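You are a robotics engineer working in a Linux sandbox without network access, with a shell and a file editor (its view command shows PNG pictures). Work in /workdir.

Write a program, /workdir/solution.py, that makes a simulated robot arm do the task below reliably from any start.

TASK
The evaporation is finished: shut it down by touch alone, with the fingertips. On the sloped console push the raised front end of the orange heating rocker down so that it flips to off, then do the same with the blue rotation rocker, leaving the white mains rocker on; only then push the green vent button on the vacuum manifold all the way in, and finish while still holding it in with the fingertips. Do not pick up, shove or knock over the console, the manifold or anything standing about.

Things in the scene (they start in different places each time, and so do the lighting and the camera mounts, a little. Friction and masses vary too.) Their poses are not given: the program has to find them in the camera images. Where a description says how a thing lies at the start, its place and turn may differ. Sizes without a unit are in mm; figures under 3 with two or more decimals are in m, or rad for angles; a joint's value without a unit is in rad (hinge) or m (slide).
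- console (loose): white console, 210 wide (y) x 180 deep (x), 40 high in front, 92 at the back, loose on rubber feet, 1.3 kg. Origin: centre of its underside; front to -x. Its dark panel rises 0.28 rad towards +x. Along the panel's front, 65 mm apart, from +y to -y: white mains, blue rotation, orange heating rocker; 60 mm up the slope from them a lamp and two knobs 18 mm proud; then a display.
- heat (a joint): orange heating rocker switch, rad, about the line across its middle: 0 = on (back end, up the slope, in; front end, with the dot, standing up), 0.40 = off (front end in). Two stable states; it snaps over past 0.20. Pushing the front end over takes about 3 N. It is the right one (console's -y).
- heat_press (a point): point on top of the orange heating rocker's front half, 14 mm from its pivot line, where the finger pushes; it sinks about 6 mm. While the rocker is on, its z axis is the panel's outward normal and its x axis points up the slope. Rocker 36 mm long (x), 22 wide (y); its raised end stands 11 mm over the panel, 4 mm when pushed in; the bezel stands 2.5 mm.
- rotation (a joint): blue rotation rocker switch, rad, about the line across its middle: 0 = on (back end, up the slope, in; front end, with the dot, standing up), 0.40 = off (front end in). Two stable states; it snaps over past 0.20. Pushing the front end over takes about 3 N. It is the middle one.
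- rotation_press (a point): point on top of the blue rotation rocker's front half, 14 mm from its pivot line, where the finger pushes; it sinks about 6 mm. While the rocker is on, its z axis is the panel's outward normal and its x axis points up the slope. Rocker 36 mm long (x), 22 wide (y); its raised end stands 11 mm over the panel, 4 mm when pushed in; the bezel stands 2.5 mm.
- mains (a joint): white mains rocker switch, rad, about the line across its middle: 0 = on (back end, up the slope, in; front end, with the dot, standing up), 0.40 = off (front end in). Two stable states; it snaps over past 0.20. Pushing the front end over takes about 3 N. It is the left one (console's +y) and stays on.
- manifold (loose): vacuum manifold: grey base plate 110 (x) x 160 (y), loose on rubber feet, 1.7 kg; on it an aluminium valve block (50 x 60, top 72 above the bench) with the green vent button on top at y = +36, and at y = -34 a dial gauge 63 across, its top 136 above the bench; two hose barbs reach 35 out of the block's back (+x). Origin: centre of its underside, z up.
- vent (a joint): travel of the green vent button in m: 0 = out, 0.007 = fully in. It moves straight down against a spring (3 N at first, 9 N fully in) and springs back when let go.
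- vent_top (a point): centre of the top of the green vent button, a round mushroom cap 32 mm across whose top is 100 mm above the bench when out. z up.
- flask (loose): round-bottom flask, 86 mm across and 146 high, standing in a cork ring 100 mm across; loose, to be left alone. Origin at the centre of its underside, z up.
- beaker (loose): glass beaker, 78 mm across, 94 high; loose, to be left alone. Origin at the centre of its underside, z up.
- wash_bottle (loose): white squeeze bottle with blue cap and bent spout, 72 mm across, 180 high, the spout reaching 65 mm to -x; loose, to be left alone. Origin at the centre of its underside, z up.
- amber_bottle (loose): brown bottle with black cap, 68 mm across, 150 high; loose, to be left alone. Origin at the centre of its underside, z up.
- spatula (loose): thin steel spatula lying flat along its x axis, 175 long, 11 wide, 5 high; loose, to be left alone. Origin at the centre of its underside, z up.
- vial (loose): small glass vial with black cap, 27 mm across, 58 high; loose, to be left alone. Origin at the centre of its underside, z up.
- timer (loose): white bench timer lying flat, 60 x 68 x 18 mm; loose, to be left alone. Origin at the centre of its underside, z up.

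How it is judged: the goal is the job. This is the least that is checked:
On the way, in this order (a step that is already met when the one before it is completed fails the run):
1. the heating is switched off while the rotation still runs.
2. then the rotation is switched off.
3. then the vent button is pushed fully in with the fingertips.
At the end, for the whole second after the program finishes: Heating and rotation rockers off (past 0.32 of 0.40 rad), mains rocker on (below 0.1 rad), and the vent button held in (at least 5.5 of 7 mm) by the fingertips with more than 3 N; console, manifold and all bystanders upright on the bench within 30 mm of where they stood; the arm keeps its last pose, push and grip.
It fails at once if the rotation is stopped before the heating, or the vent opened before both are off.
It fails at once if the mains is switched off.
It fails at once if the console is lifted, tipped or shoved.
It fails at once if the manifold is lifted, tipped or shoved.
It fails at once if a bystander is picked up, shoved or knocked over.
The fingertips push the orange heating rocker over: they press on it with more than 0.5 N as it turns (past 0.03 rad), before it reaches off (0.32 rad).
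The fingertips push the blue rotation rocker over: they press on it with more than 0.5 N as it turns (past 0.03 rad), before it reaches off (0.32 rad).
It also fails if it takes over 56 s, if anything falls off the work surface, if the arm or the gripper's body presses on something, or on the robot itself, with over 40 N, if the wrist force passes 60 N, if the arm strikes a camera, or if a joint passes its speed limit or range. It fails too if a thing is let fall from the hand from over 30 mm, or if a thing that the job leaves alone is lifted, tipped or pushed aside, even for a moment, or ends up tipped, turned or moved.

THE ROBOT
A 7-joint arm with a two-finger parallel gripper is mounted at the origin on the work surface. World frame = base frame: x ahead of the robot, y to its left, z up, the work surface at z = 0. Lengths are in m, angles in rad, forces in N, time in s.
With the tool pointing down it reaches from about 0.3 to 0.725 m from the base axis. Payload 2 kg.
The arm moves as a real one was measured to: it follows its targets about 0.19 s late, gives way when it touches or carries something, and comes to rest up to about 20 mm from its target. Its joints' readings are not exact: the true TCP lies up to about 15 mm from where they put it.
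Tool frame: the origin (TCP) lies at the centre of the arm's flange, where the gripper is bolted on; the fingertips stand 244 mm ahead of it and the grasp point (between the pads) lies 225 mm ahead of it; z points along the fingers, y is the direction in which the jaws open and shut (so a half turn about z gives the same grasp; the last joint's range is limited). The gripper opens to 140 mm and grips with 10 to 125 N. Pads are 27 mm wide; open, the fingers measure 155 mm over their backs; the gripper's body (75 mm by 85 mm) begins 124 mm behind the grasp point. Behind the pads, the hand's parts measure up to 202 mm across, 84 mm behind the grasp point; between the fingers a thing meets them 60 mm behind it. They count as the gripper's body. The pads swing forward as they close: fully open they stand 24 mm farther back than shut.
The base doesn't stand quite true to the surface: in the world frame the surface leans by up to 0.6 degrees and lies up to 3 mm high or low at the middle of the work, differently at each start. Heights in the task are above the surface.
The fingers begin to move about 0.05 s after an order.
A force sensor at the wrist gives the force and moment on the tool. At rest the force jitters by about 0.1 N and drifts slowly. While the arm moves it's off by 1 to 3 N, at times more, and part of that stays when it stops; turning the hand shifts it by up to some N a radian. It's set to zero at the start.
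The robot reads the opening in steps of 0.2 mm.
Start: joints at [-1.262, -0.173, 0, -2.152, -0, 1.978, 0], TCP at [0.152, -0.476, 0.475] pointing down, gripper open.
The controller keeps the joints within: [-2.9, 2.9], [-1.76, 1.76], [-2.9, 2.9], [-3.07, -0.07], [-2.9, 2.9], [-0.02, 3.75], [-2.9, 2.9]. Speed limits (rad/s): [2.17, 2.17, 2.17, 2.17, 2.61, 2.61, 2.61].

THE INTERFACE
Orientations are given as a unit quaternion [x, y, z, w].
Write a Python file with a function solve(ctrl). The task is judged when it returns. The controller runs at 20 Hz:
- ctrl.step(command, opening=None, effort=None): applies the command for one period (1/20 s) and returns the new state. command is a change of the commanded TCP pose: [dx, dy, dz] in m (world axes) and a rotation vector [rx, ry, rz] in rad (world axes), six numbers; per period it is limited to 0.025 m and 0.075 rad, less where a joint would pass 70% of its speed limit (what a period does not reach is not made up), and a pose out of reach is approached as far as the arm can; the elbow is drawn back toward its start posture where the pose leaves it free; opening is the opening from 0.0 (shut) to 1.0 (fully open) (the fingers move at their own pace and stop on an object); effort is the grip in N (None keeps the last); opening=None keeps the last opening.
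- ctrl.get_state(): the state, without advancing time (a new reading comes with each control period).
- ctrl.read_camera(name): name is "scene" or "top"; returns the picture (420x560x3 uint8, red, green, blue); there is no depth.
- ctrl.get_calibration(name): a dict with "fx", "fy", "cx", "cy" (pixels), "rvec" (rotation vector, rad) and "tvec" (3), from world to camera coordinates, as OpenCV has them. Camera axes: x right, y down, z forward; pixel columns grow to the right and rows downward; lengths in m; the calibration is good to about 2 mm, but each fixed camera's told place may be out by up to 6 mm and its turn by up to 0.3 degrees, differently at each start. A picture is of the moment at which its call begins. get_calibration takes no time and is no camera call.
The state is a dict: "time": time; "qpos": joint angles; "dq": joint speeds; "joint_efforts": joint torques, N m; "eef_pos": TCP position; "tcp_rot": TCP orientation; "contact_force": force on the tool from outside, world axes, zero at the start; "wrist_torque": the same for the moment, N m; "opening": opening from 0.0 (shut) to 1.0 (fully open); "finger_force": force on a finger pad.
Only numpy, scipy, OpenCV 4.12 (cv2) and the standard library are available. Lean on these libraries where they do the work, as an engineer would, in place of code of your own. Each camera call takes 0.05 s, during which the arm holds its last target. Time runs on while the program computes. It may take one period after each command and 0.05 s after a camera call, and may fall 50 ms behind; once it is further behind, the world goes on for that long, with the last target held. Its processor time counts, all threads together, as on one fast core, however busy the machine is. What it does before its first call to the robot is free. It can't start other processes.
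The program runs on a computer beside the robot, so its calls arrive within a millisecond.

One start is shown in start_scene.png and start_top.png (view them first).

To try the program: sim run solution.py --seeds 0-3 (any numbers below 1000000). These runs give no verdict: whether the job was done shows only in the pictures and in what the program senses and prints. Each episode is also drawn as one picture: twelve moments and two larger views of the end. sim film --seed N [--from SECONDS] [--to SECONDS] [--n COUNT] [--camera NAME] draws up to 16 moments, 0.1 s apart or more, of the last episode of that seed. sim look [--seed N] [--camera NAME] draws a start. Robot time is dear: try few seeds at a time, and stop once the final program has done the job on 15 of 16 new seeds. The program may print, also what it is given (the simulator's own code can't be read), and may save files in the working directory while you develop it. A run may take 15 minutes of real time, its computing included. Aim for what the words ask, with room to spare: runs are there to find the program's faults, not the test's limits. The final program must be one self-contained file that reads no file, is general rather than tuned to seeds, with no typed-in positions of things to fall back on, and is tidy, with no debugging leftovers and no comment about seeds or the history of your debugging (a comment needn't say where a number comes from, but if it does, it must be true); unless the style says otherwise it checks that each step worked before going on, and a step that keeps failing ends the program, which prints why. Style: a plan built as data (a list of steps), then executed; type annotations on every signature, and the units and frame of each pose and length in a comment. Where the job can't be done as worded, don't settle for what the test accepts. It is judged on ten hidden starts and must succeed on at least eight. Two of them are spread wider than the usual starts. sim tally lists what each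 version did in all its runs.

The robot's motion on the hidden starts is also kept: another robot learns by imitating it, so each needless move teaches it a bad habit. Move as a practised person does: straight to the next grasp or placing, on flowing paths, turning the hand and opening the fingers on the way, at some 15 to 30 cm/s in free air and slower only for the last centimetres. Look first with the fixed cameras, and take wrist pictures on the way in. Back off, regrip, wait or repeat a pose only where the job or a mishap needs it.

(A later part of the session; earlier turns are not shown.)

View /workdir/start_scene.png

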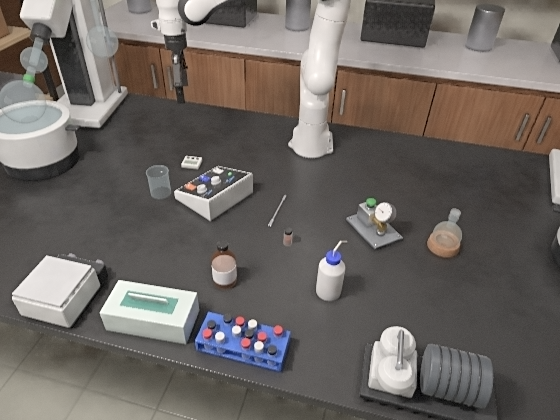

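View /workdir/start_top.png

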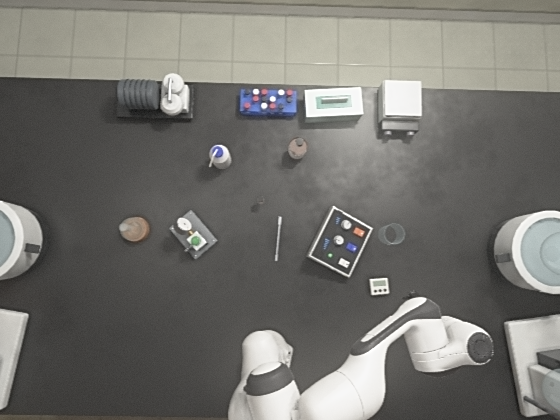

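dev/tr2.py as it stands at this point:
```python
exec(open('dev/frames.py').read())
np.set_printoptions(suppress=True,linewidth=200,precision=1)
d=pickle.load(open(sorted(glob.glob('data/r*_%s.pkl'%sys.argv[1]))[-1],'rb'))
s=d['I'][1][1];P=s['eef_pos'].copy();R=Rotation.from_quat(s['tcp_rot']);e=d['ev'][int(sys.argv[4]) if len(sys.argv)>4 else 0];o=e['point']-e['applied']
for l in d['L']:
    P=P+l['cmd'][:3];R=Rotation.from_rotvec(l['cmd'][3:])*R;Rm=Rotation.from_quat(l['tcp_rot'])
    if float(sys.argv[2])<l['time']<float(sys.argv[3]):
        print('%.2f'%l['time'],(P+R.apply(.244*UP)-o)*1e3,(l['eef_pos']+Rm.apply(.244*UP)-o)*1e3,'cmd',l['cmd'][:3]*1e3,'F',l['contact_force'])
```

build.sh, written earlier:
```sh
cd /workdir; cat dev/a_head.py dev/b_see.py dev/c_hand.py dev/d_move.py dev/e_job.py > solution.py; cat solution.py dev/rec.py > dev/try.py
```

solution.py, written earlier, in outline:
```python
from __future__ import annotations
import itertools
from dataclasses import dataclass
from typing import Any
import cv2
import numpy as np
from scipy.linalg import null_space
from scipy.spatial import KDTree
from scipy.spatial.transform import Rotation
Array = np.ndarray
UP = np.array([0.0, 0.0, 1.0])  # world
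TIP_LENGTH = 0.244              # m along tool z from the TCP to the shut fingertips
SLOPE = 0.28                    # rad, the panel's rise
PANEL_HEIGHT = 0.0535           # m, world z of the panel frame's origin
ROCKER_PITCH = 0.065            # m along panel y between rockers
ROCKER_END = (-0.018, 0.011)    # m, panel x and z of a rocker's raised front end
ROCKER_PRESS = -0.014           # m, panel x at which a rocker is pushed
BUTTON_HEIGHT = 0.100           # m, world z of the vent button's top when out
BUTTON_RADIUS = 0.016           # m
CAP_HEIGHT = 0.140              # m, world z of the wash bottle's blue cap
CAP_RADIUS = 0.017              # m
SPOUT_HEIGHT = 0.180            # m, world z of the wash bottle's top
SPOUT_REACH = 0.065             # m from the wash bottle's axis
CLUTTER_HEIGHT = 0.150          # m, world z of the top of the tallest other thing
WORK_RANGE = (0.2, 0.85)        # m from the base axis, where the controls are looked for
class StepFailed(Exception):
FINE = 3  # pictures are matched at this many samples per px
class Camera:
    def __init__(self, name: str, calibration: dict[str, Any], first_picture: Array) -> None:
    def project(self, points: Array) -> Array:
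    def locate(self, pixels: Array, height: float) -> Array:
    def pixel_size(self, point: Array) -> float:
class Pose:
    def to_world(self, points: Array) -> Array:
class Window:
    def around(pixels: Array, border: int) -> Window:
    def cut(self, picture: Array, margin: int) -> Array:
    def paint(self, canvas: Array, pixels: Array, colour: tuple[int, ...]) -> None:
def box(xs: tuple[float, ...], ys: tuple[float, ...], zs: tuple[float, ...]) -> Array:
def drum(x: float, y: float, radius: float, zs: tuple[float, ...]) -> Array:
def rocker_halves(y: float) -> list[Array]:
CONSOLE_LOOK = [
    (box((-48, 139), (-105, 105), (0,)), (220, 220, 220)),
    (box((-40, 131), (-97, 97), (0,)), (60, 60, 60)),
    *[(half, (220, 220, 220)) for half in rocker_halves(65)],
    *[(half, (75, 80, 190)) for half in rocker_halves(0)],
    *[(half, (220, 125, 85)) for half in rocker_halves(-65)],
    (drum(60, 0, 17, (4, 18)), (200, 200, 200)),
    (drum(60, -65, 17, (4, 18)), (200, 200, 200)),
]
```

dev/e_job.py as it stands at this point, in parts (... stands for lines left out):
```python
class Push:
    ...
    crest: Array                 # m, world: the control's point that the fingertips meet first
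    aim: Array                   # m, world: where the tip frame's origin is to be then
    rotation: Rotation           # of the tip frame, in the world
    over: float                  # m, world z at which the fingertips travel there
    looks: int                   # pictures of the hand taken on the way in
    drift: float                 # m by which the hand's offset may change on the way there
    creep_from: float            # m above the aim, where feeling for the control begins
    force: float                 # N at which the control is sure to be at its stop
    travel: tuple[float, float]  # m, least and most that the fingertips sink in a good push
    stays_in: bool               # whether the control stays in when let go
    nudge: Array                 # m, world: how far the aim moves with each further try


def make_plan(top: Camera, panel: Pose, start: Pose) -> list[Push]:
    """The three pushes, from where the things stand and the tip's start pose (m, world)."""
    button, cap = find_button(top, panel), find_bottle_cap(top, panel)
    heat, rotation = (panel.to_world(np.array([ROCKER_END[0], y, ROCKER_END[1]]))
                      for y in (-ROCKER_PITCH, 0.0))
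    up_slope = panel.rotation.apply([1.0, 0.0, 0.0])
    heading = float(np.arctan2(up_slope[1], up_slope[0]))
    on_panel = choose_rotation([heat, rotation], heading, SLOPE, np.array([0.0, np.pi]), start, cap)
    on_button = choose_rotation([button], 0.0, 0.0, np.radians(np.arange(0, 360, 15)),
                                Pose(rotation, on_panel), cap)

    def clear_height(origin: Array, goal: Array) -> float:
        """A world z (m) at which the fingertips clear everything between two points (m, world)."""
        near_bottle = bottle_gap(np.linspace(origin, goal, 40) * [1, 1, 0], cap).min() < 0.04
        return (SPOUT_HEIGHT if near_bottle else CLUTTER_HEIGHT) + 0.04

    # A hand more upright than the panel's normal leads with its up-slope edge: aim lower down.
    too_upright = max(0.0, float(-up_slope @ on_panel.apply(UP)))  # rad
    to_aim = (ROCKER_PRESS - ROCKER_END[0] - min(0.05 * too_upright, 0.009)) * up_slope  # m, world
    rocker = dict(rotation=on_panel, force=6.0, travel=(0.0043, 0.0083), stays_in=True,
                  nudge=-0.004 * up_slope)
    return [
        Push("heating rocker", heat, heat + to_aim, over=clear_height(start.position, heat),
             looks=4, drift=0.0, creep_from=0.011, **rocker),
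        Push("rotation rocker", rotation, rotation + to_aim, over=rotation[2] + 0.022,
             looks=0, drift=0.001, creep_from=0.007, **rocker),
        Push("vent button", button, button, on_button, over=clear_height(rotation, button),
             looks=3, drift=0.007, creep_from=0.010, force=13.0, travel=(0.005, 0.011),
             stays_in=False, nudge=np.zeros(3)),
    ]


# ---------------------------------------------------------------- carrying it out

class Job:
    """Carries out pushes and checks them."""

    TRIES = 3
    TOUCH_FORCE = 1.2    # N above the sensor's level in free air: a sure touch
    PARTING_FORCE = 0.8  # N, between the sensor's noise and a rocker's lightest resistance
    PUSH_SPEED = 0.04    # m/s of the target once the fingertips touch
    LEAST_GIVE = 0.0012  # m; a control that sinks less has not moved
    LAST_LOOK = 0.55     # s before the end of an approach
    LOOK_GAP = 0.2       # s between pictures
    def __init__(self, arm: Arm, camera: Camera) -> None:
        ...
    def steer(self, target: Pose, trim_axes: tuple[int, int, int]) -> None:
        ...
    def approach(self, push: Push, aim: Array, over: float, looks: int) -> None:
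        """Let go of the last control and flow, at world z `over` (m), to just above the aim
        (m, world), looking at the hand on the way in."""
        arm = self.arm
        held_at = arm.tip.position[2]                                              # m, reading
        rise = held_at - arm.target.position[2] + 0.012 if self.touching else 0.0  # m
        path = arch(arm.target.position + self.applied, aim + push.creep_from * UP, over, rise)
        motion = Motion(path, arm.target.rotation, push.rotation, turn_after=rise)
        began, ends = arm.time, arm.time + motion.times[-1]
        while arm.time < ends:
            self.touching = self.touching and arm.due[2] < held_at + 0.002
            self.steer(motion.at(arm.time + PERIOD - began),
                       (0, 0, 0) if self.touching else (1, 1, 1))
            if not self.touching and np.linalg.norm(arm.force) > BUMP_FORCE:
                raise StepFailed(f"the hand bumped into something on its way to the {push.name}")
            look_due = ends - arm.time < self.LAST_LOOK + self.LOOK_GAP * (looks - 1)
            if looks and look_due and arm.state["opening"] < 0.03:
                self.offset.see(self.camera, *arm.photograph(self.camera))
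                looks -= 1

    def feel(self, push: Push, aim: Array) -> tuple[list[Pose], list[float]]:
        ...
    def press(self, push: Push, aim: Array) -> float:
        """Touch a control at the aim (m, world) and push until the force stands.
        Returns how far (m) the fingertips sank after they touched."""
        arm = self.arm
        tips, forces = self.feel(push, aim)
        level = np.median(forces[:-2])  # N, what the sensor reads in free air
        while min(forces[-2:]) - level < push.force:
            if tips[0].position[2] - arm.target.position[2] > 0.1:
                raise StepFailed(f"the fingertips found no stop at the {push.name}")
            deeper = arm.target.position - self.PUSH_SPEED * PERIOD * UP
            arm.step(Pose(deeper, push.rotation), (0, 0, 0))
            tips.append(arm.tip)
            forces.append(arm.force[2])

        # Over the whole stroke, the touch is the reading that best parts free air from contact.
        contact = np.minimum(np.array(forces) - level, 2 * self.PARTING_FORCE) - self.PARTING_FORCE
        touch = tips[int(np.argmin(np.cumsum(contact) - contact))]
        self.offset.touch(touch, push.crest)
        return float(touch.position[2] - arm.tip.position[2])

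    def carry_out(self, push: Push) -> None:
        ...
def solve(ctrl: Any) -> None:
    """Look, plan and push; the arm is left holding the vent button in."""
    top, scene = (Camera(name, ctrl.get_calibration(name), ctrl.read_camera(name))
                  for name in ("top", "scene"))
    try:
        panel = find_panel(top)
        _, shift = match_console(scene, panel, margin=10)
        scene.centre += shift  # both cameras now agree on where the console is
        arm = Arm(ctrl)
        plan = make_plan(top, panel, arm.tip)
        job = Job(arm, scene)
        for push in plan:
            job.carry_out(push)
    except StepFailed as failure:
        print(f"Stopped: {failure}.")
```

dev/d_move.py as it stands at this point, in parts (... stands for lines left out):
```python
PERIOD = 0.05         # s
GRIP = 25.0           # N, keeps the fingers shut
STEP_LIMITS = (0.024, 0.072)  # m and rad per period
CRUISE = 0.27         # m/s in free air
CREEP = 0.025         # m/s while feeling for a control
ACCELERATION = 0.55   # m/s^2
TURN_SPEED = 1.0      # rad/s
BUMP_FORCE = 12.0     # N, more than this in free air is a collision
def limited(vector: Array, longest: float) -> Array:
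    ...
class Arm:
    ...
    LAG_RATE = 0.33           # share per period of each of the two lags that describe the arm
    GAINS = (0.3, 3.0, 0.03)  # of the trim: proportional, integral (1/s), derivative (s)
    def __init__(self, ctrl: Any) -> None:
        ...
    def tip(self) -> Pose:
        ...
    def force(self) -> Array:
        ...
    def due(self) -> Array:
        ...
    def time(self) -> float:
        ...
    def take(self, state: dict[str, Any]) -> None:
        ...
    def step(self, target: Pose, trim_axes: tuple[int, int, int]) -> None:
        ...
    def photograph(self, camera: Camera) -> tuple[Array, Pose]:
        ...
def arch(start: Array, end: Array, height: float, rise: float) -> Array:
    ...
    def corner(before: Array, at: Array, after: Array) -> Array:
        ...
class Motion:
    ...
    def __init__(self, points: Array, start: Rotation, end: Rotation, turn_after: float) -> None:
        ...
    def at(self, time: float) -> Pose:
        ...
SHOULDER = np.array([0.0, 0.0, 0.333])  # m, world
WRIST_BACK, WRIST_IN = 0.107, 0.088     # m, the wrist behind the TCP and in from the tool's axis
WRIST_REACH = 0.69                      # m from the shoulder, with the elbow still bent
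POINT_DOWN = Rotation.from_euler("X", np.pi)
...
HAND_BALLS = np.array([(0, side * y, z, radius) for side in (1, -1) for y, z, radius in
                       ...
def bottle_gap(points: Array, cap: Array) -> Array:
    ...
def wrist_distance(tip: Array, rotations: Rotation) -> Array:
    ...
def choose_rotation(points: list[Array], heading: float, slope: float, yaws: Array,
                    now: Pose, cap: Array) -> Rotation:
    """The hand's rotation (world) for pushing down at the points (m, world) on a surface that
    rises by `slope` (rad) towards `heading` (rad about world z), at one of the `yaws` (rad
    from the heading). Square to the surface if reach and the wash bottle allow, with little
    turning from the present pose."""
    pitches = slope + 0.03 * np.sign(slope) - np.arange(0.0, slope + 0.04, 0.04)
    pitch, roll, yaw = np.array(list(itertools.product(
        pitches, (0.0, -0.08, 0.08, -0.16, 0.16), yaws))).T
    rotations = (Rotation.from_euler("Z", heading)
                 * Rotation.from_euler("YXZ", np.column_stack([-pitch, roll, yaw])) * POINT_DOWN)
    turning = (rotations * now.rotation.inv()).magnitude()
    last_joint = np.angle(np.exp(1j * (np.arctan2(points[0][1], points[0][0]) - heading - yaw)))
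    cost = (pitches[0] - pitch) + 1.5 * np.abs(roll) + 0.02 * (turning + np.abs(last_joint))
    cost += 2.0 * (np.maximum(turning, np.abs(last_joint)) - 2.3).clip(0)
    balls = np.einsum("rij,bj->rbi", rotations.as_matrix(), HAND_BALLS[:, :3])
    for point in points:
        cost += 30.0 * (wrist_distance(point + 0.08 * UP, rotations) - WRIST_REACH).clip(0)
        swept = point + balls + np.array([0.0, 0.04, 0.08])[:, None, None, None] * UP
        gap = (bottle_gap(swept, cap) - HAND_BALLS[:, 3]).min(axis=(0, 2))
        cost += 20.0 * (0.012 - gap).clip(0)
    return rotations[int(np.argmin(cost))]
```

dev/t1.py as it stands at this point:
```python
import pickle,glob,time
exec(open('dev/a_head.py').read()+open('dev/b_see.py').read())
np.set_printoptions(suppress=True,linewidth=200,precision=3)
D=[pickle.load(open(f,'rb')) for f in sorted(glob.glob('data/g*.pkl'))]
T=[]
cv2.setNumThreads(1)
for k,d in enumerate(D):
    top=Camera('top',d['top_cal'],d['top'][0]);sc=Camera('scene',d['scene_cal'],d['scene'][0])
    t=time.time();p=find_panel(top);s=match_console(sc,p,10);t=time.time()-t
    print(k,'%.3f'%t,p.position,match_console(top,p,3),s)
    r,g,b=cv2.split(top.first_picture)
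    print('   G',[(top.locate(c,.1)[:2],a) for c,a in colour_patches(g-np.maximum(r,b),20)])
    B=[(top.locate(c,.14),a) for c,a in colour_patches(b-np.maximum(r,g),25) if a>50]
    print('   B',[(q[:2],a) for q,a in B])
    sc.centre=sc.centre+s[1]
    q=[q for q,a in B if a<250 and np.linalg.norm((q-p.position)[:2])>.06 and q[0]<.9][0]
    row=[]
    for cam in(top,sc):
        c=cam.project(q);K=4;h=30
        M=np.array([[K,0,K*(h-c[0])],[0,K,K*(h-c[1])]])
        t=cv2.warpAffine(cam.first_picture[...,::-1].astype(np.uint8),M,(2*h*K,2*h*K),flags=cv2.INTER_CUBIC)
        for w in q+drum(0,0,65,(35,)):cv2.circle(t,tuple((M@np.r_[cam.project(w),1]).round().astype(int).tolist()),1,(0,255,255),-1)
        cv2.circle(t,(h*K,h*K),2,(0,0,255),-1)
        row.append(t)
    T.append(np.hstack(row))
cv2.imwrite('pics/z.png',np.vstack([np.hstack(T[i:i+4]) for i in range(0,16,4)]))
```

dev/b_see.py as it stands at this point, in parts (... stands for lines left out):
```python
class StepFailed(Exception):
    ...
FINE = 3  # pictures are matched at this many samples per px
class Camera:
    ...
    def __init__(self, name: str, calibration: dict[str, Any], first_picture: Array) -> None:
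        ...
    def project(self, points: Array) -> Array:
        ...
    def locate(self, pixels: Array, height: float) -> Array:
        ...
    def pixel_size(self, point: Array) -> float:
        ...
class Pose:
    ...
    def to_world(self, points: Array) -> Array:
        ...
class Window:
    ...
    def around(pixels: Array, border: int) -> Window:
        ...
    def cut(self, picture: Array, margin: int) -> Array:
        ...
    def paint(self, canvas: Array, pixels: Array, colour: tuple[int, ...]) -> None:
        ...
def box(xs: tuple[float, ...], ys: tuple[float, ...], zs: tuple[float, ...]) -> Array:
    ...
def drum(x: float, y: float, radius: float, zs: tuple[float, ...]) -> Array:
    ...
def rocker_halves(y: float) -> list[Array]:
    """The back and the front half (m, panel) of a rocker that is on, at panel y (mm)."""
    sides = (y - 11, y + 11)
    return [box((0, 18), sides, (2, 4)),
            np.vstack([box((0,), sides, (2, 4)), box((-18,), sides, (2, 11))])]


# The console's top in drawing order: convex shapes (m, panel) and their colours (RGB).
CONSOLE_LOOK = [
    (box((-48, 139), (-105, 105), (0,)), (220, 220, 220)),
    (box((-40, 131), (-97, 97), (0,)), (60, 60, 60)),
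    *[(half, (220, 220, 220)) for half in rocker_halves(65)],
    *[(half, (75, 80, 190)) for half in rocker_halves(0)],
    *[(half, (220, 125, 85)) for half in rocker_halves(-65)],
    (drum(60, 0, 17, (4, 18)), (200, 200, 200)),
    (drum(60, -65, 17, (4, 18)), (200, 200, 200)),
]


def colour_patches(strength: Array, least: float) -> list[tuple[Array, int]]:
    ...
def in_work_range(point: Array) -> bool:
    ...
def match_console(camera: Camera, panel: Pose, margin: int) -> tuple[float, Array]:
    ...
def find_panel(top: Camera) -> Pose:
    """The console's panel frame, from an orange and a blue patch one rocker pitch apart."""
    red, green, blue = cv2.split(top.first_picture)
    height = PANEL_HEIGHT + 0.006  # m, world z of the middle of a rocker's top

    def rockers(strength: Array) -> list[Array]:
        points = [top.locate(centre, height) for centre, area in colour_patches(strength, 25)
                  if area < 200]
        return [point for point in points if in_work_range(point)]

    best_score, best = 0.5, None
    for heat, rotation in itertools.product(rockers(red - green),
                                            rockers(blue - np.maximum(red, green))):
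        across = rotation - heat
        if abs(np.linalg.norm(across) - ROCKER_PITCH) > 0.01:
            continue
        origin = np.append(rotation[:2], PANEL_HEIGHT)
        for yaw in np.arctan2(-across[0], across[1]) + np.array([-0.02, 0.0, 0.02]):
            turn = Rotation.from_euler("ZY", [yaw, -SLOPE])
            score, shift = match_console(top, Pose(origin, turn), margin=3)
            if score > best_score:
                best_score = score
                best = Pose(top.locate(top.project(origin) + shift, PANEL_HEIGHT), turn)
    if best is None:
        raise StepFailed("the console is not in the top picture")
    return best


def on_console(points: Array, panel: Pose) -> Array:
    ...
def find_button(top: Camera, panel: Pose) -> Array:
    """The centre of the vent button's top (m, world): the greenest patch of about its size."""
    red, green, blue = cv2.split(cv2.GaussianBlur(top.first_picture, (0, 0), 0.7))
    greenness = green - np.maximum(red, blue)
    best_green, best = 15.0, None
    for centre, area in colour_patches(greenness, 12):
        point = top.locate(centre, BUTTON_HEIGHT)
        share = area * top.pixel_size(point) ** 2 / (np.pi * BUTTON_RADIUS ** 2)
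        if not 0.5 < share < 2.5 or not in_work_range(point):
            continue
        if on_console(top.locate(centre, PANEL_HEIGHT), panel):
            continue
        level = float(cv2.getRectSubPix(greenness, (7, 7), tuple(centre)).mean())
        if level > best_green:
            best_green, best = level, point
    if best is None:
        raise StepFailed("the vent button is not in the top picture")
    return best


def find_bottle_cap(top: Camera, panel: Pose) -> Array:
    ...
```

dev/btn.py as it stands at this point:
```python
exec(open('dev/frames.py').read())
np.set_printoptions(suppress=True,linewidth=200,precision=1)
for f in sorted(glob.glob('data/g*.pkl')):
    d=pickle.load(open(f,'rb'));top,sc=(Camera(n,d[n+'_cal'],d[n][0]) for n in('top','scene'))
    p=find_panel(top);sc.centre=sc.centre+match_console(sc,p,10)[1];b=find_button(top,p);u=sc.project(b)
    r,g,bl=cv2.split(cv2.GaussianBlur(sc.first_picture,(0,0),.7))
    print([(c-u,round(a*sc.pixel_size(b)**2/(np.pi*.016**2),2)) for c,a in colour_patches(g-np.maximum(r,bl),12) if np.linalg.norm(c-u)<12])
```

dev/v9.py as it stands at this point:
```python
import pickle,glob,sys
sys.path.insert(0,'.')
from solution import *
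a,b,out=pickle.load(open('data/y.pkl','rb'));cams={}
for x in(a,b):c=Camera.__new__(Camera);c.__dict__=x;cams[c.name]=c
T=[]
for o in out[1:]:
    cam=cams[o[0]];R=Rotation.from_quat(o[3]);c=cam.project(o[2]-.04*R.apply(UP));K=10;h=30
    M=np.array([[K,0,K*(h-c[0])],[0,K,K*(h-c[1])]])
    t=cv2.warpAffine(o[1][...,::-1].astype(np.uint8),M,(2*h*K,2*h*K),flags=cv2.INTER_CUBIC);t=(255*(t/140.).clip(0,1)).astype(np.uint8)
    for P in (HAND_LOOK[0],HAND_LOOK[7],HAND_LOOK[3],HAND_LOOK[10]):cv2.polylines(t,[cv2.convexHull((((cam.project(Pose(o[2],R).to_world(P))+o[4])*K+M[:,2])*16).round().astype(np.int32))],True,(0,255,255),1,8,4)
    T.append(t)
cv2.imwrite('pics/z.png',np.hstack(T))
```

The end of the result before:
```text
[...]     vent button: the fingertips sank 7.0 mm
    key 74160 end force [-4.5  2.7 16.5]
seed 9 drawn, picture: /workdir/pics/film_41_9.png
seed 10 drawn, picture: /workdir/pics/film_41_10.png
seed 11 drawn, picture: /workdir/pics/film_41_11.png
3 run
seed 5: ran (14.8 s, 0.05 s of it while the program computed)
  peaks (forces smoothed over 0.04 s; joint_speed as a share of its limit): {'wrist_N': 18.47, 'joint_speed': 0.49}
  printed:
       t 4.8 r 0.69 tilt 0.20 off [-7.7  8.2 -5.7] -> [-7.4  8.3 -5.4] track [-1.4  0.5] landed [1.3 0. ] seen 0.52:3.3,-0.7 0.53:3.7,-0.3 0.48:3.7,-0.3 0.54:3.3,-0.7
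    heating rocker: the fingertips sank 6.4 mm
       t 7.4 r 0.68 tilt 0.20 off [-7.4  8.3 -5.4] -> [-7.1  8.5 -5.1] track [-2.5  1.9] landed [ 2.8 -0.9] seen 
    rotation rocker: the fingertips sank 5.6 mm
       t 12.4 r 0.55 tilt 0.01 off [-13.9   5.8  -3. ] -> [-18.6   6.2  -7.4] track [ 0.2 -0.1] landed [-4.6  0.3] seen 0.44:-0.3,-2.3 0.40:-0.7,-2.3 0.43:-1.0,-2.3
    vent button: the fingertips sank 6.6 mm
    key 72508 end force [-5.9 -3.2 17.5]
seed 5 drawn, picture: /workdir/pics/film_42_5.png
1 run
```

```bash
cd /workdir; python3 dev/tr2.py 74160 4.4 8.2 0; python3 dev/tr2.py 74160 8.2 14 2 | awk '{print}' | tail -42; sim tally | tail -5
```

```text
4.42 [ 2.1  4.5 10. ] [-1.4 -0.  20.2] cmd [ 0.1 -0.  -0.4] F [0.5 0.1 0.2]
4.47 [2.2 4.5 8.7] [-1.2  0.2 18.4] cmd [ 0.1 -0.  -1.3] F [0.4 0.6 0.5]
4.53 [2.3 4.4 7.4] [-1.1  0.3 16.9] cmd [ 0.1 -0.1 -1.3] F [0.3 0.6 0.3]
4.58 [2.4 4.3 6.2] [-1.   0.5 15.6] cmd [ 0.1 -0.  -1.3] F [0.3 0.4 0.1]
4.62 [2.5 4.2 4.9] [-0.9  0.6 14.4] cmd [ 0.1 -0.1 -1.3] F [-0.2  0.3  0.6]
4.67 [2.5 4.1 3.7] [-0.7  0.7 13.2] cmd [ 0.1 -0.2 -1.3] F [0.2 0.1 0.4]
4.72 [2.6 4.  2.4] [-0.6  0.8 12.1] cmd [ 0.  -0.1 -1.3] F [0.4 0.2 0.2]
4.78 [2.6 3.9 1.2] [-0.4  0.8 10.9] cmd [ 0.  -0.1 -1.3] F [0.1 0.6 0.4]
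4.83 [ 2.7  3.8 -0.1] [-0.3  0.7  9.6] cmd [ 0.  -0.1 -1.3] F [0.3 0.7 0.3]
4.88 [ 2.7  3.7 -1.3] [-0.2  0.6  8.4] cmd [ 0.  -0.  -1.3] F [0.7 0.5 0.6]
4.92 [ 2.7  3.7 -2.6] [-0.1  0.4  7.1] cmd [ 0.  -0.  -1.3] F [0.2 0.4 0.4]
4.97 [ 2.7  3.7 -3.8] [-0.1  0.3  5.9] cmd [-0.  -0.  -1.3] F [ 0.2 -0.4  0.4]
5.03 [ 2.7  3.7 -5.1] [0.  0.1 4.6] cmd [ 0.  -0.  -1.3] F [0.1 0.2 0.3]
5.08 [ 2.6  3.7 -6.3] [0.1 0.  3.4] cmd [-0.   0.  -1.3] F [-0.1  0.   0.5]
5.12 [ 2.6  3.8 -7.6] [ 0.2 -0.1  2.2] cmd [-0.1  0.  -1.3] F [-0.2  0.6  0.8]
5.17 [ 2.5  3.8 -8.8] [ 0.3 -0.2  1. ] cmd [-0.1  0.1 -1.3] F [-0.7  0.   3.1]
5.22 [  2.4   3.8 -10.1] [ 0.4 -0.1  0.1] cmd [-0.1  0.  -1.3] F [-1.  -0.1  2.7]
5.28 [  2.4   3.8 -12.1] [ 0.4 -0.1 -0.8] cmd [ 0.  0. -2.] F [-0.7 -0.3  2.6]
5.33 [  2.4   3.8 -14.1] [ 0.5 -0.1 -1.8] cmd [ 0.  0. -2.] F [-1.1 -0.   2. ]
5.38 [  2.4   3.8 -16.1] [ 0.6 -0.2 -3. ] cmd [ 0.  0. -2.] F [-0.8  0.4  2.1]
5.42 [  2.4   3.8 -18.1] [ 0.8 -0.3 -4.5] cmd [ 0.  0. -2.] F [-0.   0.   1.6]
5.47 [  2.4   3.8 -20.1] [ 1.3 -0.2 -5.6] cmd [ 0.  0. -2.] F [-12.7  -2.8  24.7]
5.53 [  2.4   3.8 -22.1] [ 1.5  0.  -5.7] cmd [ 0.  0. -2.] F [-15.4  -4.5  27.7]
5.58 [  2.4   3.8 -20.1] [ 1.4 -0.  -5.8] cmd [0.  0.  1.9] F [-14.8  -4.3  27.4]
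5.62 [  2.4   3.8 -16.8] [ 1.4  0.  -5.8] cmd [0.  0.  3.3] F [-14.2  -3.9  26.8]
5.67 [  2.4   3.8 -12.1] [ 1.5 -0.  -5.8] cmd [0.  0.  4.7] F [-14.8  -2.6  23.9]
5.72 [ 2.4  3.8 -6.1] [ 1.5  0.1 -5.7] cmd [0.  0.  6.1] F [-12.2  -3.4  19.9]
5.78 [2.4 3.8 0.2] [ 1.5  0.2 -5.3] cmd [0.  0.  6.3] F [-7.8 -2.6  8.8]
5.83 [2.4 3.8 5.2] [ 1.3  0.1 -4.7] cmd [0.  0.  4.9] F [-2.1 -0.6 -0.4]
5.88 [2.6 4.4 8.9] [ 1.8  0.6 -2.9] cmd [0.2 0.5 3.7] F [ 0.  -0.3 -0.4]
5.92 [ 3.2  6.  11.9] [3.4 1.7 0.2] cmd [0.6 1.6 3.1] F [0.7 0.3 0.1]
5.97 [ 2.9  8.  13.9] [4.8 2.6 3.5] cmd [-0.3  2.   1.9] F [0.6 0.3 0.5]
6.03 [ 3.6 11.9 15.8] [5.6 3.1 6.4] cmd [0.7 3.8 1.9] F [ 0.5 -0.3  0.3]
6.08 [ 5.2 17.3 17.5] [5.9 3.6 8.8] cmd [1.6 5.5 1.7] F [ 0.1 -0.4  0.5]
6.12 [ 7.5 23.8 18.8] [ 6.   4.8 11. ] cmd [2.3 6.4 1.3] F [-0.  -1.   0.4]
6.17 [10.3 31.  19.4] [ 6.4  6.9 13.1] cmd [2.8 7.3 0.7] F [-0.3 -0.7  0.2]
6.22 [12.9 38.  19.5] [ 7.4  9.8 15.3] cmd [2.6 7.  0.1] F [ 0.5 -0.7 -0.3]
6.28 [14.8 44.1 18.9] [ 8.8 13.9 17.7] cmd [ 1.9  6.  -0.6] F [ 0.1 -1.2  0.9]
6.33 [16.5 49.  17.7] [10.2 19.  19.6] cmd [ 1.7  4.9 -1.2] F [ 0.6 -1.   0.5]
6.38 [18.2 52.8 16.7] [11.6 24.8 20.7] cmd [ 1.7  3.8 -1.1] F [-0.7 -0.2  0.9]
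6.42 [19.6 56.  15.7] [13.1 30.6 20.9] cmd [ 1.4  3.2 -1. ] F [0.  0.9 0.3]
6.47 [20.7 58.8 14.8] [14.5 35.8 20.4] cmd [ 1.1  2.9 -0.9] F [-0.8  1.1  0. ]
6.53 [21.6 61.4 13.8] [16.1 40.3 19.5] cmd [ 0.9  2.6 -1. ] F [-0.6  1.1  0.1]
6.58 [22.2 63.7 12.5] [17.7 43.9 18.3] cmd [ 0.6  2.2 -1.3] F [-0.   0.6  0.2]
6.62 [22.4 65.4 10.9] [19.5 46.9 17.3] cmd [ 0.2  1.7 -1.6] F [-0.3  1.4  0. ]
6.67 [22.3 66.4  9. ] [21.2 49.5 16.3] cmd [-0.2  1.  -1.8] F [-0.   0.4 -0.2]
6.72 [21.9 66.7  7.1] [22.5 52.3 15.3] cmd [-0.4  0.3 -1.9] F [ 0.9  0.5 -0. ]
6.78 [21.7 66.3  5.6] [23.1 55.4 14.1] cmd [-0.2 -0.4 -1.6] F [0.  1.  0.2]
6.83 [21.7 65.5  4.6] [23.5 58.2 12.5] cmd [ 0.  -0.8 -0.9] F [0.5 1.5 0.2]
6.88 [21.4 64.9  3.4] [23.6 60.2 10.7] cmd [-0.2 -0.6 -1.2] F [0.2 1.2 0.6]
6.92 [21.3 64.5  2.1] [23.4 61.4  8.6] cmd [-0.1 -0.4 -1.2] F [0.9 0.3 1. ]
6.97 [21.4 64.3  0.9] [22.9 61.7  6.4] cmd [ 0.1 -0.2 -1.2] F [0.9 0.3 0.6]
7.03 [21.5 64.6 -0.4] [22.5 61.3  4.3] cmd [ 0.1  0.2 -1.2] F [0.2 0.5 0.6]
7.08 [21.7 64.9 -1.6] [22.  60.8  2.6] cmd [ 0.2  0.3 -1.2] F [0.5 0.4 0.5]
7.12 [21.9 65.1 -2.9] [21.7 60.5  1.1] cmd [ 0.2  0.2 -1.2] F [0.  0.3 0.5]
7.17 [22.1 65.  -4.1] [21.3 60.5 -0.1] cmd [ 0.2 -0.  -1.2] F [-0.2  0.1  0.8]
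7.22 [22.4 65.  -5.4] [21.4 60.6 -0.7] cmd [ 0.3 -0.1 -1.2] F [-1.  -0.6  2.9]
7.28 [22.2 64.8 -6.6] [21.4 60.7 -1.3] cmd [-0.2 -0.1 -1.2] F [-0.7 -0.4  2.9]
7.33 [22.2 64.8 -8.6] [21.4 60.6 -1.9] cmd [ 0.  0. -2.] F [-0.5 -0.2  2.3]
7.38 [ 22.2  64.8 -10.6] [21.4 60.6 -2.5] cmd [ 0.  0. -2.] F [0.1 0.2 1.8]
7.42 [ 22.2  64.8 -12.6] [21.5 60.6 -3.2] cmd [ 0.  0. -2.] F [-0.1  0.3  2.1]
7.47 [ 22.2  64.8 -14.6] [21.6 60.5 -4.1] cmd [ 0.  0. -2.] F [0.5 0.5 1.7]
7.53 [ 22.2  64.8 -16.6] [21.6 60.3 -5.4] cmd [ 0.  0. -2.] F [0.5 0.5 1.2]
7.58 [ 22.2  64.8 -18.6] [21.7 60.1 -6.8] cmd [ 0.  0. -2.] F [-5.6 -1.  13.6]
7.62 [ 22.2  64.8 -20.6] [21.8 60.5 -6.7] cmd [ 0.  0. -2.] F [-5.5 -3.7 12.7]
7.67 [ 22.2  64.8 -18.5] [21.8 60.5 -6.7] cmd [0.  0.  2.2] F [-6.3 -3.3 15. ]
7.72 [ 22.2  64.8 -15.3] [21.8 60.6 -6.7] cmd [0.  0.  3.1] F [-7.1 -4.6 17.7]
7.78 [ 22.2  64.8 -10.6] [21.8 60.6 -6.6] cmd [0.  0.  4.7] F [-5.3 -4.  14.1]
7.83 [22.2 64.8 -4.6] [21.9 60.7 -6.6] cmd [0. 0. 6.] F [-7.3 -4.3 15. ]
7.88 [22.2 64.8  2.8] [21.8 60.7 -6.4] cmd [ 0.  -0.   7.4] F [-3.5 -3.1  8.7]
7.92 [22.2 64.8 11.7] [21.6 60.6 -6.1] cmd [ 0.  -0.   8.8] F [ 0.2 -0.2  1.7]
7.97 [22.2 64.8 21.8] [20.6 61.1 -6. ] cmd [ 0.1 -0.  10.2] F [-0.3  0.2  0.1]
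8.03 [23.2 64.4 36.3] [19.1 62.2 -5.2] cmd [ 1.2 -0.5 14.5] F [-0.3 -0.3 -1.1]
8.07 [24.4 63.4 52. ] [18.1 63.9 -2.6] cmd [ 1.6 -1.  15.8] F [-0.5  0.1 -1.7]
8.12 [25.1 61.7 66.2] [17.9 65.1  2.5] cmd [ 1.1 -1.9 14.4] F [-0.1  0.1 -2.1]
8.18 [25.9 59.3 78.9] [18.8 65.5 10.7] cmd [ 1.1 -2.5 12.8] F [ 0.7  0.1 -1.9]
11.93 [ 8.5 -3.4  9.3] [-0.9  2.8 12.6] cmd [ 0.1 -0.3 -1.2] F [0.5 0.1 0.3]
11.97 [ 8.6 -3.7  8. ] [-0.6  2.4 11.6] cmd [ 0.1 -0.3 -1.2] F [ 0.6 -0.1  0.7]
12.03 [ 8.6 -4.   6.8] [-0.3  2.1 10.5] cmd [-0.  -0.3 -1.2] F [0.7 0.2 0.9]
12.07 [ 8.5 -4.3  5.5] [0.  2.  9.2] cmd [-0.1 -0.3 -1.2] F [0.9 0.2 0.6]
12.12 [ 8.4 -4.6  4.3] [0.3 1.8 7.9] cmd [-0.1 -0.3 -1.2] F [1.  0.1 0.8]
12.18 [ 8.3 -4.8  3. ] [0.6 1.8 6.6] cmd [-0.1 -0.3 -1.2] F [0.4 0.1 0.4]
12.22 [ 8.1 -5.1  1.8] [0.9 1.6 5.3] cmd [-0.2 -0.3 -1.2] F [ 0.5 -0.4  0.6]
12.28 [ 7.9 -5.3  0.5] [1.1 1.5 4. ] cmd [-0.2 -0.2 -1.2] F [ 0.4 -0.2  0.3]
12.32 [ 7.7 -5.5 -0.7] [1.3 1.4 2.8] cmd [-0.2 -0.2 -1.2] F [0.1 0.4 2.7]
12.38 [ 7.5 -5.7 -2. ] [1.3 1.4 2.4] cmd [-0.2 -0.2 -1.2] F [-0.1  0.2  3.3]
12.43 [ 7.5 -5.7 -4. ] [1.3 1.4 2.3] cmd [ 0.  0. -2.] F [-0.4  0.6  4. ]
12.47 [ 7.5 -5.7 -6. ] [1.3 1.4 2.1] cmd [ 0.  0. -2.] F [-0.5  0.6  4.1]
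12.53 [ 7.5 -5.7 -8. ] [1.3 1.4 1.9] cmd [ 0.  0. -2.] F [-1.   0.5  4.2]
12.57 [  7.5  -5.7 -10. ] [1.3 1.4 1.7] cmd [ 0.  0. -2.] F [-0.9  0.5  4.4]
12.62 [  7.5  -5.7 -12. ] [1.3 1.4 1.1] cmd [ 0.  0. -2.] F [-1.4  0.5  5. ]
12.68 [  7.5  -5.7 -14. ] [1.4 1.3 0.4] cmd [ 0.  0. -2.] F [-1.7  0.6  5.1]
12.72 [  7.5  -5.7 -16. ] [ 1.4  1.3 -0.5] cmd [ 0.  0. -2.] F [-1.9  0.6  5.9]
12.78 [  7.5  -5.7 -18. ] [ 1.4  1.3 -1.5] cmd [ 0.  0. -2.] F [-2.2  0.7  6.7]
12.82 [  7.5  -5.7 -20. ] [ 1.4  1.3 -2.5] cmd [ 0.  0. -2.] F [-2.2  1.1  7.7]
12.88 [  7.5  -5.7 -22. ] [ 1.5  1.3 -3.4] cmd [ 0.  0. -2.] F [-2.7  1.4  8.4]
12.93 [  7.5  -5.7 -24. ] [ 1.5  1.2 -4.1] cmd [ 0.  0. -2.] F [-3.8  1.9 13.9]
12.97 [  7.5  -5.7 -26. ] [ 1.5  1.2 -4.2] cmd [ 0.  0. -2.] F [-4.5  2.6 13.8]
13.03 [  7.5  -5.7 -26. ] [ 1.4  1.2 -4.3] cmd [0. 0. 0.] F [-4.5  2.7 15.6]
13.07 [  7.5  -5.7 -26. ] [ 1.4  1.2 -4.3] cmd [0. 0. 0.] F [-4.7  2.8 16.6]
13.12 [  7.5  -5.7 -26. ] [ 1.4  1.2 -4.3] cmd [0. 0. 0.] F [-4.8  2.8 16.7]
13.18 [  7.5  -5.7 -26. ] [ 1.4  1.2 -4.3] cmd [0. 0. 0.] F [-4.7  2.8 16.6]
13.22 [  7.5  -5.7 -26. ] [ 1.4  1.2 -4.3] cmd [0. 0. 0.] F [-4.7  2.8 16.6]
13.28 [  7.5  -5.7 -26. ] [ 1.4  1.2 -4.3] cmd [0. 0. 0.] F [-4.7  2.8 16.7]
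13.32 [  7.5  -5.7 -26. ] [ 1.4  1.1 -4.3] cmd [0. 0. 0.] F [-4.4  2.8 16.4]
13.38 [  7.5  -5.7 -26. ] [ 1.4  1.1 -4.3] cmd [0. 0. 0.] F [-4.6  2.7 16.5]
13.43 [  7.5  -5.7 -26. ] [ 1.4  1.1 -4.3] cmd [0. 0. 0.] F [-4.5  2.8 16.5]
13.47 [  7.5  -5.7 -26. ] [ 1.4  1.1 -4.3] cmd [0. 0. 0.] F [-4.7  2.8 16.5]
13.53 [  7.5  -5.7 -26. ] [ 1.4  1.1 -4.3] cmd [0. 0. 0.] F [-4.6  2.7 16.7]
13.57 [  7.5  -5.7 -26. ] [ 1.4  1.1 -4.3] cmd [0. 0. 0.] F [-4.7  2.7 16.5]
13.62 [  7.5  -5.7 -26. ] [ 1.4  1.1 -4.3] cmd [0. 0. 0.] F [-4.8  2.6 16.6]
13.68 [  7.5  -5.7 -26. ] [ 1.3  1.1 -4.3] cmd [0. 0. 0.] F [-4.7  2.8 16.3]
13.72 [  7.5  -5.7 -26. ] [ 1.4  1.1 -4.3] cmd [0. 0. 0.] F [-4.6  2.7 16.5]
13.78 [  7.5  -5.7 -26. ] [ 1.3  1.1 -4.3] cmd [0. 0. 0.] F [-4.7  2.7 16.5]
13.82 [  7.5  -5.7 -26. ] [ 1.3  1.1 -4.3] cmd [0. 0. 0.] F [-4.7  2.9 16.5]
13.88 [  7.5  -5.7 -26. ] [ 1.3  1.1 -4.3] cmd [0. 0. 0.] F [-4.7  2.7 16.2]
13.93 [  7.5  -5.7 -26. ] [ 1.3  1.  -4.3] cmd [0. 0. 0.] F [-4.7  2.7 16.3]
13.97 [  7.5  -5.7 -26. ] [ 1.3  1.1 -4.3] cmd [0. 0. 0.] F [-4.5  2.7 16.5]
version 8, dev/try.py: 4 runs, on seeds 1-4; peak wrist force 25 N, highest fall 0 mm, largest shift of a thing to be left alone 6 mm
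version 9, dev/try.py: 2 runs, on seeds 1-2; peak wrist force 20 N, highest fall 0 mm, largest shift of a thing to be left alone 0 mm
version 10, dev/try.py: 6 runs, on seeds 4-9; peak wrist force 20 N, highest fall 0 mm, largest shift of a thing to be left alone 0 mm
version 11, dev/try.py: 4 runs, on seeds 5,9-11; peak wrist force 30 N, highest fall 0 mm, largest shift of a thing to be left alone 0 mm
The program as it stands hasn't run.
```

```bash
cd /workdir; python3 - <<'E'
s=open('dev/e_job.py').read()
s=s.replace("    force: float                 # N at","    speed: float                 # m/s of the arm's target once the fingertips touch\n    force: float                 # N at")
s=s.replace('''    rocker = dict(rotation=on_panel, force=6.0, travel=(0.0043, 0.0083), stays_in=True,
                  nudge=-0.004 * up_slope)''','''    rocker = dict(rotation=on_panel, speed=0.022, force=6.0, travel=(0.0043, 0.0085),
                  stays_in=True, nudge=-0.004 * up_slope)''')
s=s.replace('''creep_from=0.010, force=13.0, travel=(0.005, 0.011),
             stays_in=False''','''creep_from=0.010, speed=0.04, force=13.0,
             travel=(0.005, 0.011), stays_in=False''')
s=s.replace("    PUSH_SPEED = 0.04    # m/s of the target once the fingertips touch\n","").replace("self.PUSH_SPEED","push.speed")
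s=s.replace('''        began, ends = arm.time, arm.time + motion.times[-1]
''','''        began, ends = arm.time, arm.time + motion.times[-1]
        lifted = not self.touching
''').replace('''            if not self.touching and np.linalg.norm''','''            lifted = lifted or arm.tip.position[2] > held_at + 0.002
            if lifted and np.linalg.norm''')
s=s.replace('''    on_button = choose_rotation([button], 0.0, 0.0, np.radians(np.arange(0, 360, 15)),
''','''    to_base = float(np.arctan2(-button[1], -button[0]))
    on_button = choose_rotation([button], to_base, 0.0, np.radians(np.arange(0, 360, 15)),
''')
s=s.replace('''        _, shift = match_console(scene, panel, margin=10)
        scene.centre += shift  # both cameras now agree on where the console is
''','''        score, shift = match_console(scene, panel, margin=10)
        if score > CONSOLE_SCORE:
            scene.centre += shift  # both cameras now agree on where the console is
''')
open('dev/e_job.py','w').write(s)
s=open('dev/d_move.py').read()
s=s.replace("np.arange(0.0, slope + 0.04, 0.04)","np.arange(0.0, slope + 0.17, 0.04)")
open('dev/d_move.py','w').write(s)
s=open('dev/b_see.py').read()
s=s.replace("best_score, best = 0.5, None","best_score, best = CONSOLE_SCORE, None").replace('''    (drum(60, -65, 17, (4, 18)), (200, 200, 200)),
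]
''','''    (drum(60, -65, 17, (4, 18)), (200, 200, 200)),
]
CONSOLE_SCORE = 0.5  # least correlation at which the drawing counts as found
''').replace("best_green, best = 15.0, None","best_green, best = 0.0, None").replace("0.5 < share","0.35 < share")
open('dev/b_see.py','w').write(s)
E
sh dev/build.sh; python3 -c "
import cv2;print(cv2.imread('pics/look_1.png').shape)
from solution import *
print(bottle_gap(np.ones((2,3)),np.zeros((0,2))))"; mkdir -p looks; time (for i in $(seq 100 139); do p=$(sim look --seed $i --camera top | awk '{print $2}'); mv $p looks/$i.png; done)
cat > dev/t3.py <<'E'
exec(open('dev/frames.py').read())
np.set_printoptions(suppress=True,linewidth=200,precision=3)
d=pickle.load(open(sorted(glob.glob('data/g*.pkl'))[2],'rb'))
class C:
    def get_state(s):return d['state']
arm=Arm(C());T=[]
for f in sorted(glob.glob('looks/*.png')):
    im=cv2.imread(f);im=cv2.resize(im,(560,420),interpolation=cv2.INTER_AREA);top=Camera('top',d['top_cal'],im[...,::-1])
    try:
        p=find_panel(top);h,r,v=make_plan(top,p,arm.tip)
    except StepFailed as e:print(f,e);continue
    e=(p.rotation.inv()*h.rotation*POINT_DOWN).as_euler('YXZ');cap=find_bottle_cap(top,p)
    gap=[(bottle_gap(x.aim+x.rotation.apply(HAND_BALLS[:,:3]),cap)-HAND_BALLS[:,3]).min() for x in(h,r,v)]
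    print(f,'%.2f'%match_console(top,p,3)[0],'r %.2f %.2f'%(np.hypot(*h.aim[:2]),np.hypot(*v.aim[:2])),e[:2],'vent tilt %.2f'%np.arccos(-v.rotation.apply(UP)[2]),np.array(gap),h.over,v.over)
    for x,c in((h,(0,255,255)),(r,(255,255,0)),(v,(0,0,255))):cv2.circle(im,tuple(top.project(x.aim).round().astype(int).tolist()),2,c,-1)
    T.append(im[110:300,140:420])
cv2.imwrite('pics/z.png',np.vstack([np.hstack((T+[T[0]*0]*9)[i:i+7]) for i in range(0,42,7)]))
E
python3 dev/t3.py
```

View /workdir/pics/z.png

```text
(420, 560, 3)
[inf inf]
looks/100.png 0.72 r 0.45 0.58 [-0.03  0.  ] vent tilt 0.00 [0.294 0.303 0.234] 0.19 0.19
looks/101.png the console is not in the top picture
looks/102.png 0.83 r 0.50 0.53 [-0.03  0.  ] vent tilt 0.00 [0.21  0.263 0.317] 0.19 0.19
looks/103.png 0.90 r 0.71 0.60 [0.13 0.  ] vent tilt nan [0.356 0.413 0.128] 0.19 0.19
looks/104.png 0.94 r 0.59 0.56 [-0.03  0.  ] vent tilt 0.00 [0.145 0.192 0.297] 0.19 0.19
looks/105.png 0.93 r 0.58 0.69 [-0.03 -0.  ] vent tilt 0.00 [0.276 0.321 0.18 ] 0.19 0.19
looks/106.png 0.88 r 0.58 0.54 [-0.03  0.  ] vent tilt 0.00 [0.051 0.035 0.272] 0.19 0.19
looks/107.png 0.86 r 0.54 0.65 [-0.03  0.  ] vent tilt nan [0.331 0.277 0.087] 0.19 0.19
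looks/108.png 0.92 r 0.54 0.53 [-0.03  0.  ] vent tilt nan [0.313 0.257 0.142] 0.19 0.19
looks/109.png 0.92 r 0.69 0.47 [0.37 0.  ] vent tilt 0.00 [0.007 0.022 0.34 ] 0.22 0.19
looks/110.png 0.94 r 0.44 0.60 [-0.03 -0.  ] vent tilt 0.00 [0.379 0.315 0.097] 0.19 0.19
looks/111.png 0.88 r 0.66 0.66 [-0.03  0.  ] vent tilt 0.00 [0.079 0.118 0.212] 0.19 0.19
looks/112.png 0.90 r 0.52 0.55 [-0.03  0.  ] vent tilt 0.00 [0.316 0.348 0.143] 0.19 0.19
looks/113.png 0.83 r 0.54 0.56 [-0.03  0.  ] vent tilt 0.00 [0.144 0.18  0.339] 0.19 0.19
looks/114.png 0.93 r 0.50 0.53 [-0.03  0.  ] vent tilt 0.00 [0.206 0.152 0.3  ] 0.19 0.19
looks/115.png 0.93 r 0.65 0.64 [-0.03  0.  ] vent tilt 0.00 [0.092 0.152 0.266] 0.19 0.19
looks/116.png 0.92 r 0.64 0.59 [-0.03  0.  ] vent tilt 0.00 [0.162 0.192 0.162] 0.19 0.19
looks/117.png 0.89 r 0.65 0.54 [-0.03  0.  ] vent tilt 0.00 [0.033 0.036 0.279] 0.19 0.19
looks/118.png 0.91 r 0.51 0.51 [-0.03  0.  ] vent tilt nan [0.272 0.211 0.212] 0.19 0.19
looks/119.png 0.93 r 0.66 0.56 [-0.03  0.  ] vent tilt 0.00 [0.086 0.143 0.252] 0.19 0.19
looks/120.png 0.90 r 0.53 0.64 [-0.03  0.  ] vent tilt nan [0.204 0.164 0.189] 0.19 0.19
looks/121.png 0.81 r 0.59 0.40 [-0.03  0.  ] vent tilt nan [0.084 0.038 0.353] 0.19 0.19
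looks/122.png 0.85 r 0.56 0.53 [-0.03  0.  ] vent tilt 0.00 [0.097 0.16  0.255] 0.19 0.19
looks/123.png 0.76 r 0.52 0.52 [-0.03  0.  ] vent tilt 0.00 [0.118 0.079 0.243] 0.19 0.19
looks/124.png 0.87 r 0.59 0.56 [-0.03  0.  ] vent tilt nan [0.349 0.405 0.174] 0.19 0.19
looks/125.png 0.92 r 0.66 0.48 [-0.03  0.  ] vent tilt 0.00 [0.072 0.115 0.301] 0.19 0.19
looks/126.png 0.86 r 0.63 0.56 [-0.03  0.  ] vent tilt 0.00 [0.129 0.16  0.166] 0.19 0.19
looks/127.png 0.89 r 0.59 0.42 [-0.03  0.  ] vent tilt 0.00 [0.262 0.203 0.273] 0.19 0.19
looks/128.png 0.83 r 0.59 0.55 [-0.03  0.  ] vent tilt 0.00 [0.234 0.262 0.362] 0.19 0.19
looks/129.png 0.91 r 0.68 0.45 [0.33 0.  ] vent tilt 0.00 [0.006 0.049 0.268] 0.19 0.19
looks/130.png 0.80 r 0.46 0.47 [-0.03  0.  ] vent tilt 0.00 [0.253 0.189 0.295] 0.19 0.19
looks/131.png 0.80 r 0.53 0.48 [-0.03  0.  ] vent tilt 0.00 [0.28  0.215 0.306] 0.19 0.19
looks/132.png 0.91 r 0.44 0.48 [-0.03  0.  ] vent tilt 0.00 [0.447 0.419 0.231] 0.19 0.19
looks/133.png 0.83 r 0.44 0.62 [-0.03  0.  ] vent tilt nan [0.239 0.272 0.325] 0.19 0.19
looks/134.png 0.91 r 0.49 0.57 [-0.03  0.  ] vent tilt 0.00 [0.204 0.196 0.153] 0.19 0.19
looks/135.png 0.89 r 0.61 0.49 [-0.03  0.  ] vent tilt 0.00 [0.187 0.148 0.432] 0.19 0.19
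looks/136.png 0.93 r 0.58 0.44 [-0.03  0.  ] vent tilt 0.00 [0.135 0.072 0.286] 0.19 0.19
looks/137.png 0.86 r 0.51 0.68 [-0.03 -0.  ] vent tilt nan [0.166 0.175 0.291] 0.19 0.19
looks/138.png 0.87 r 0.70 0.54 [-0.03 -0.08] vent tilt 0.00 [0.007 0.069 0.361] 0.19 0.19
looks/139.png 0.55 r 0.65 0.68 [-0.03  0.  ] vent tilt 0.00 [0.047 0.043 0.242] 0.19 0.19

real	3m21.363s
user	0m1.625s
sys	0m0.404s
/workdir/dev/t3.py:14: RuntimeWarning: invalid value encountered in arccos
  print(f,'%.2f'%match_console(top,p,3)[0],'r %.2f %.2f'%(np.hypot(*h.aim[:2]),np.hypot(*v.aim[:2])),e[:2],'vent tilt %.2f'%np.arccos(-v.rotation.apply(UP)[2]),np.array(gap),h.over,v.over)
```

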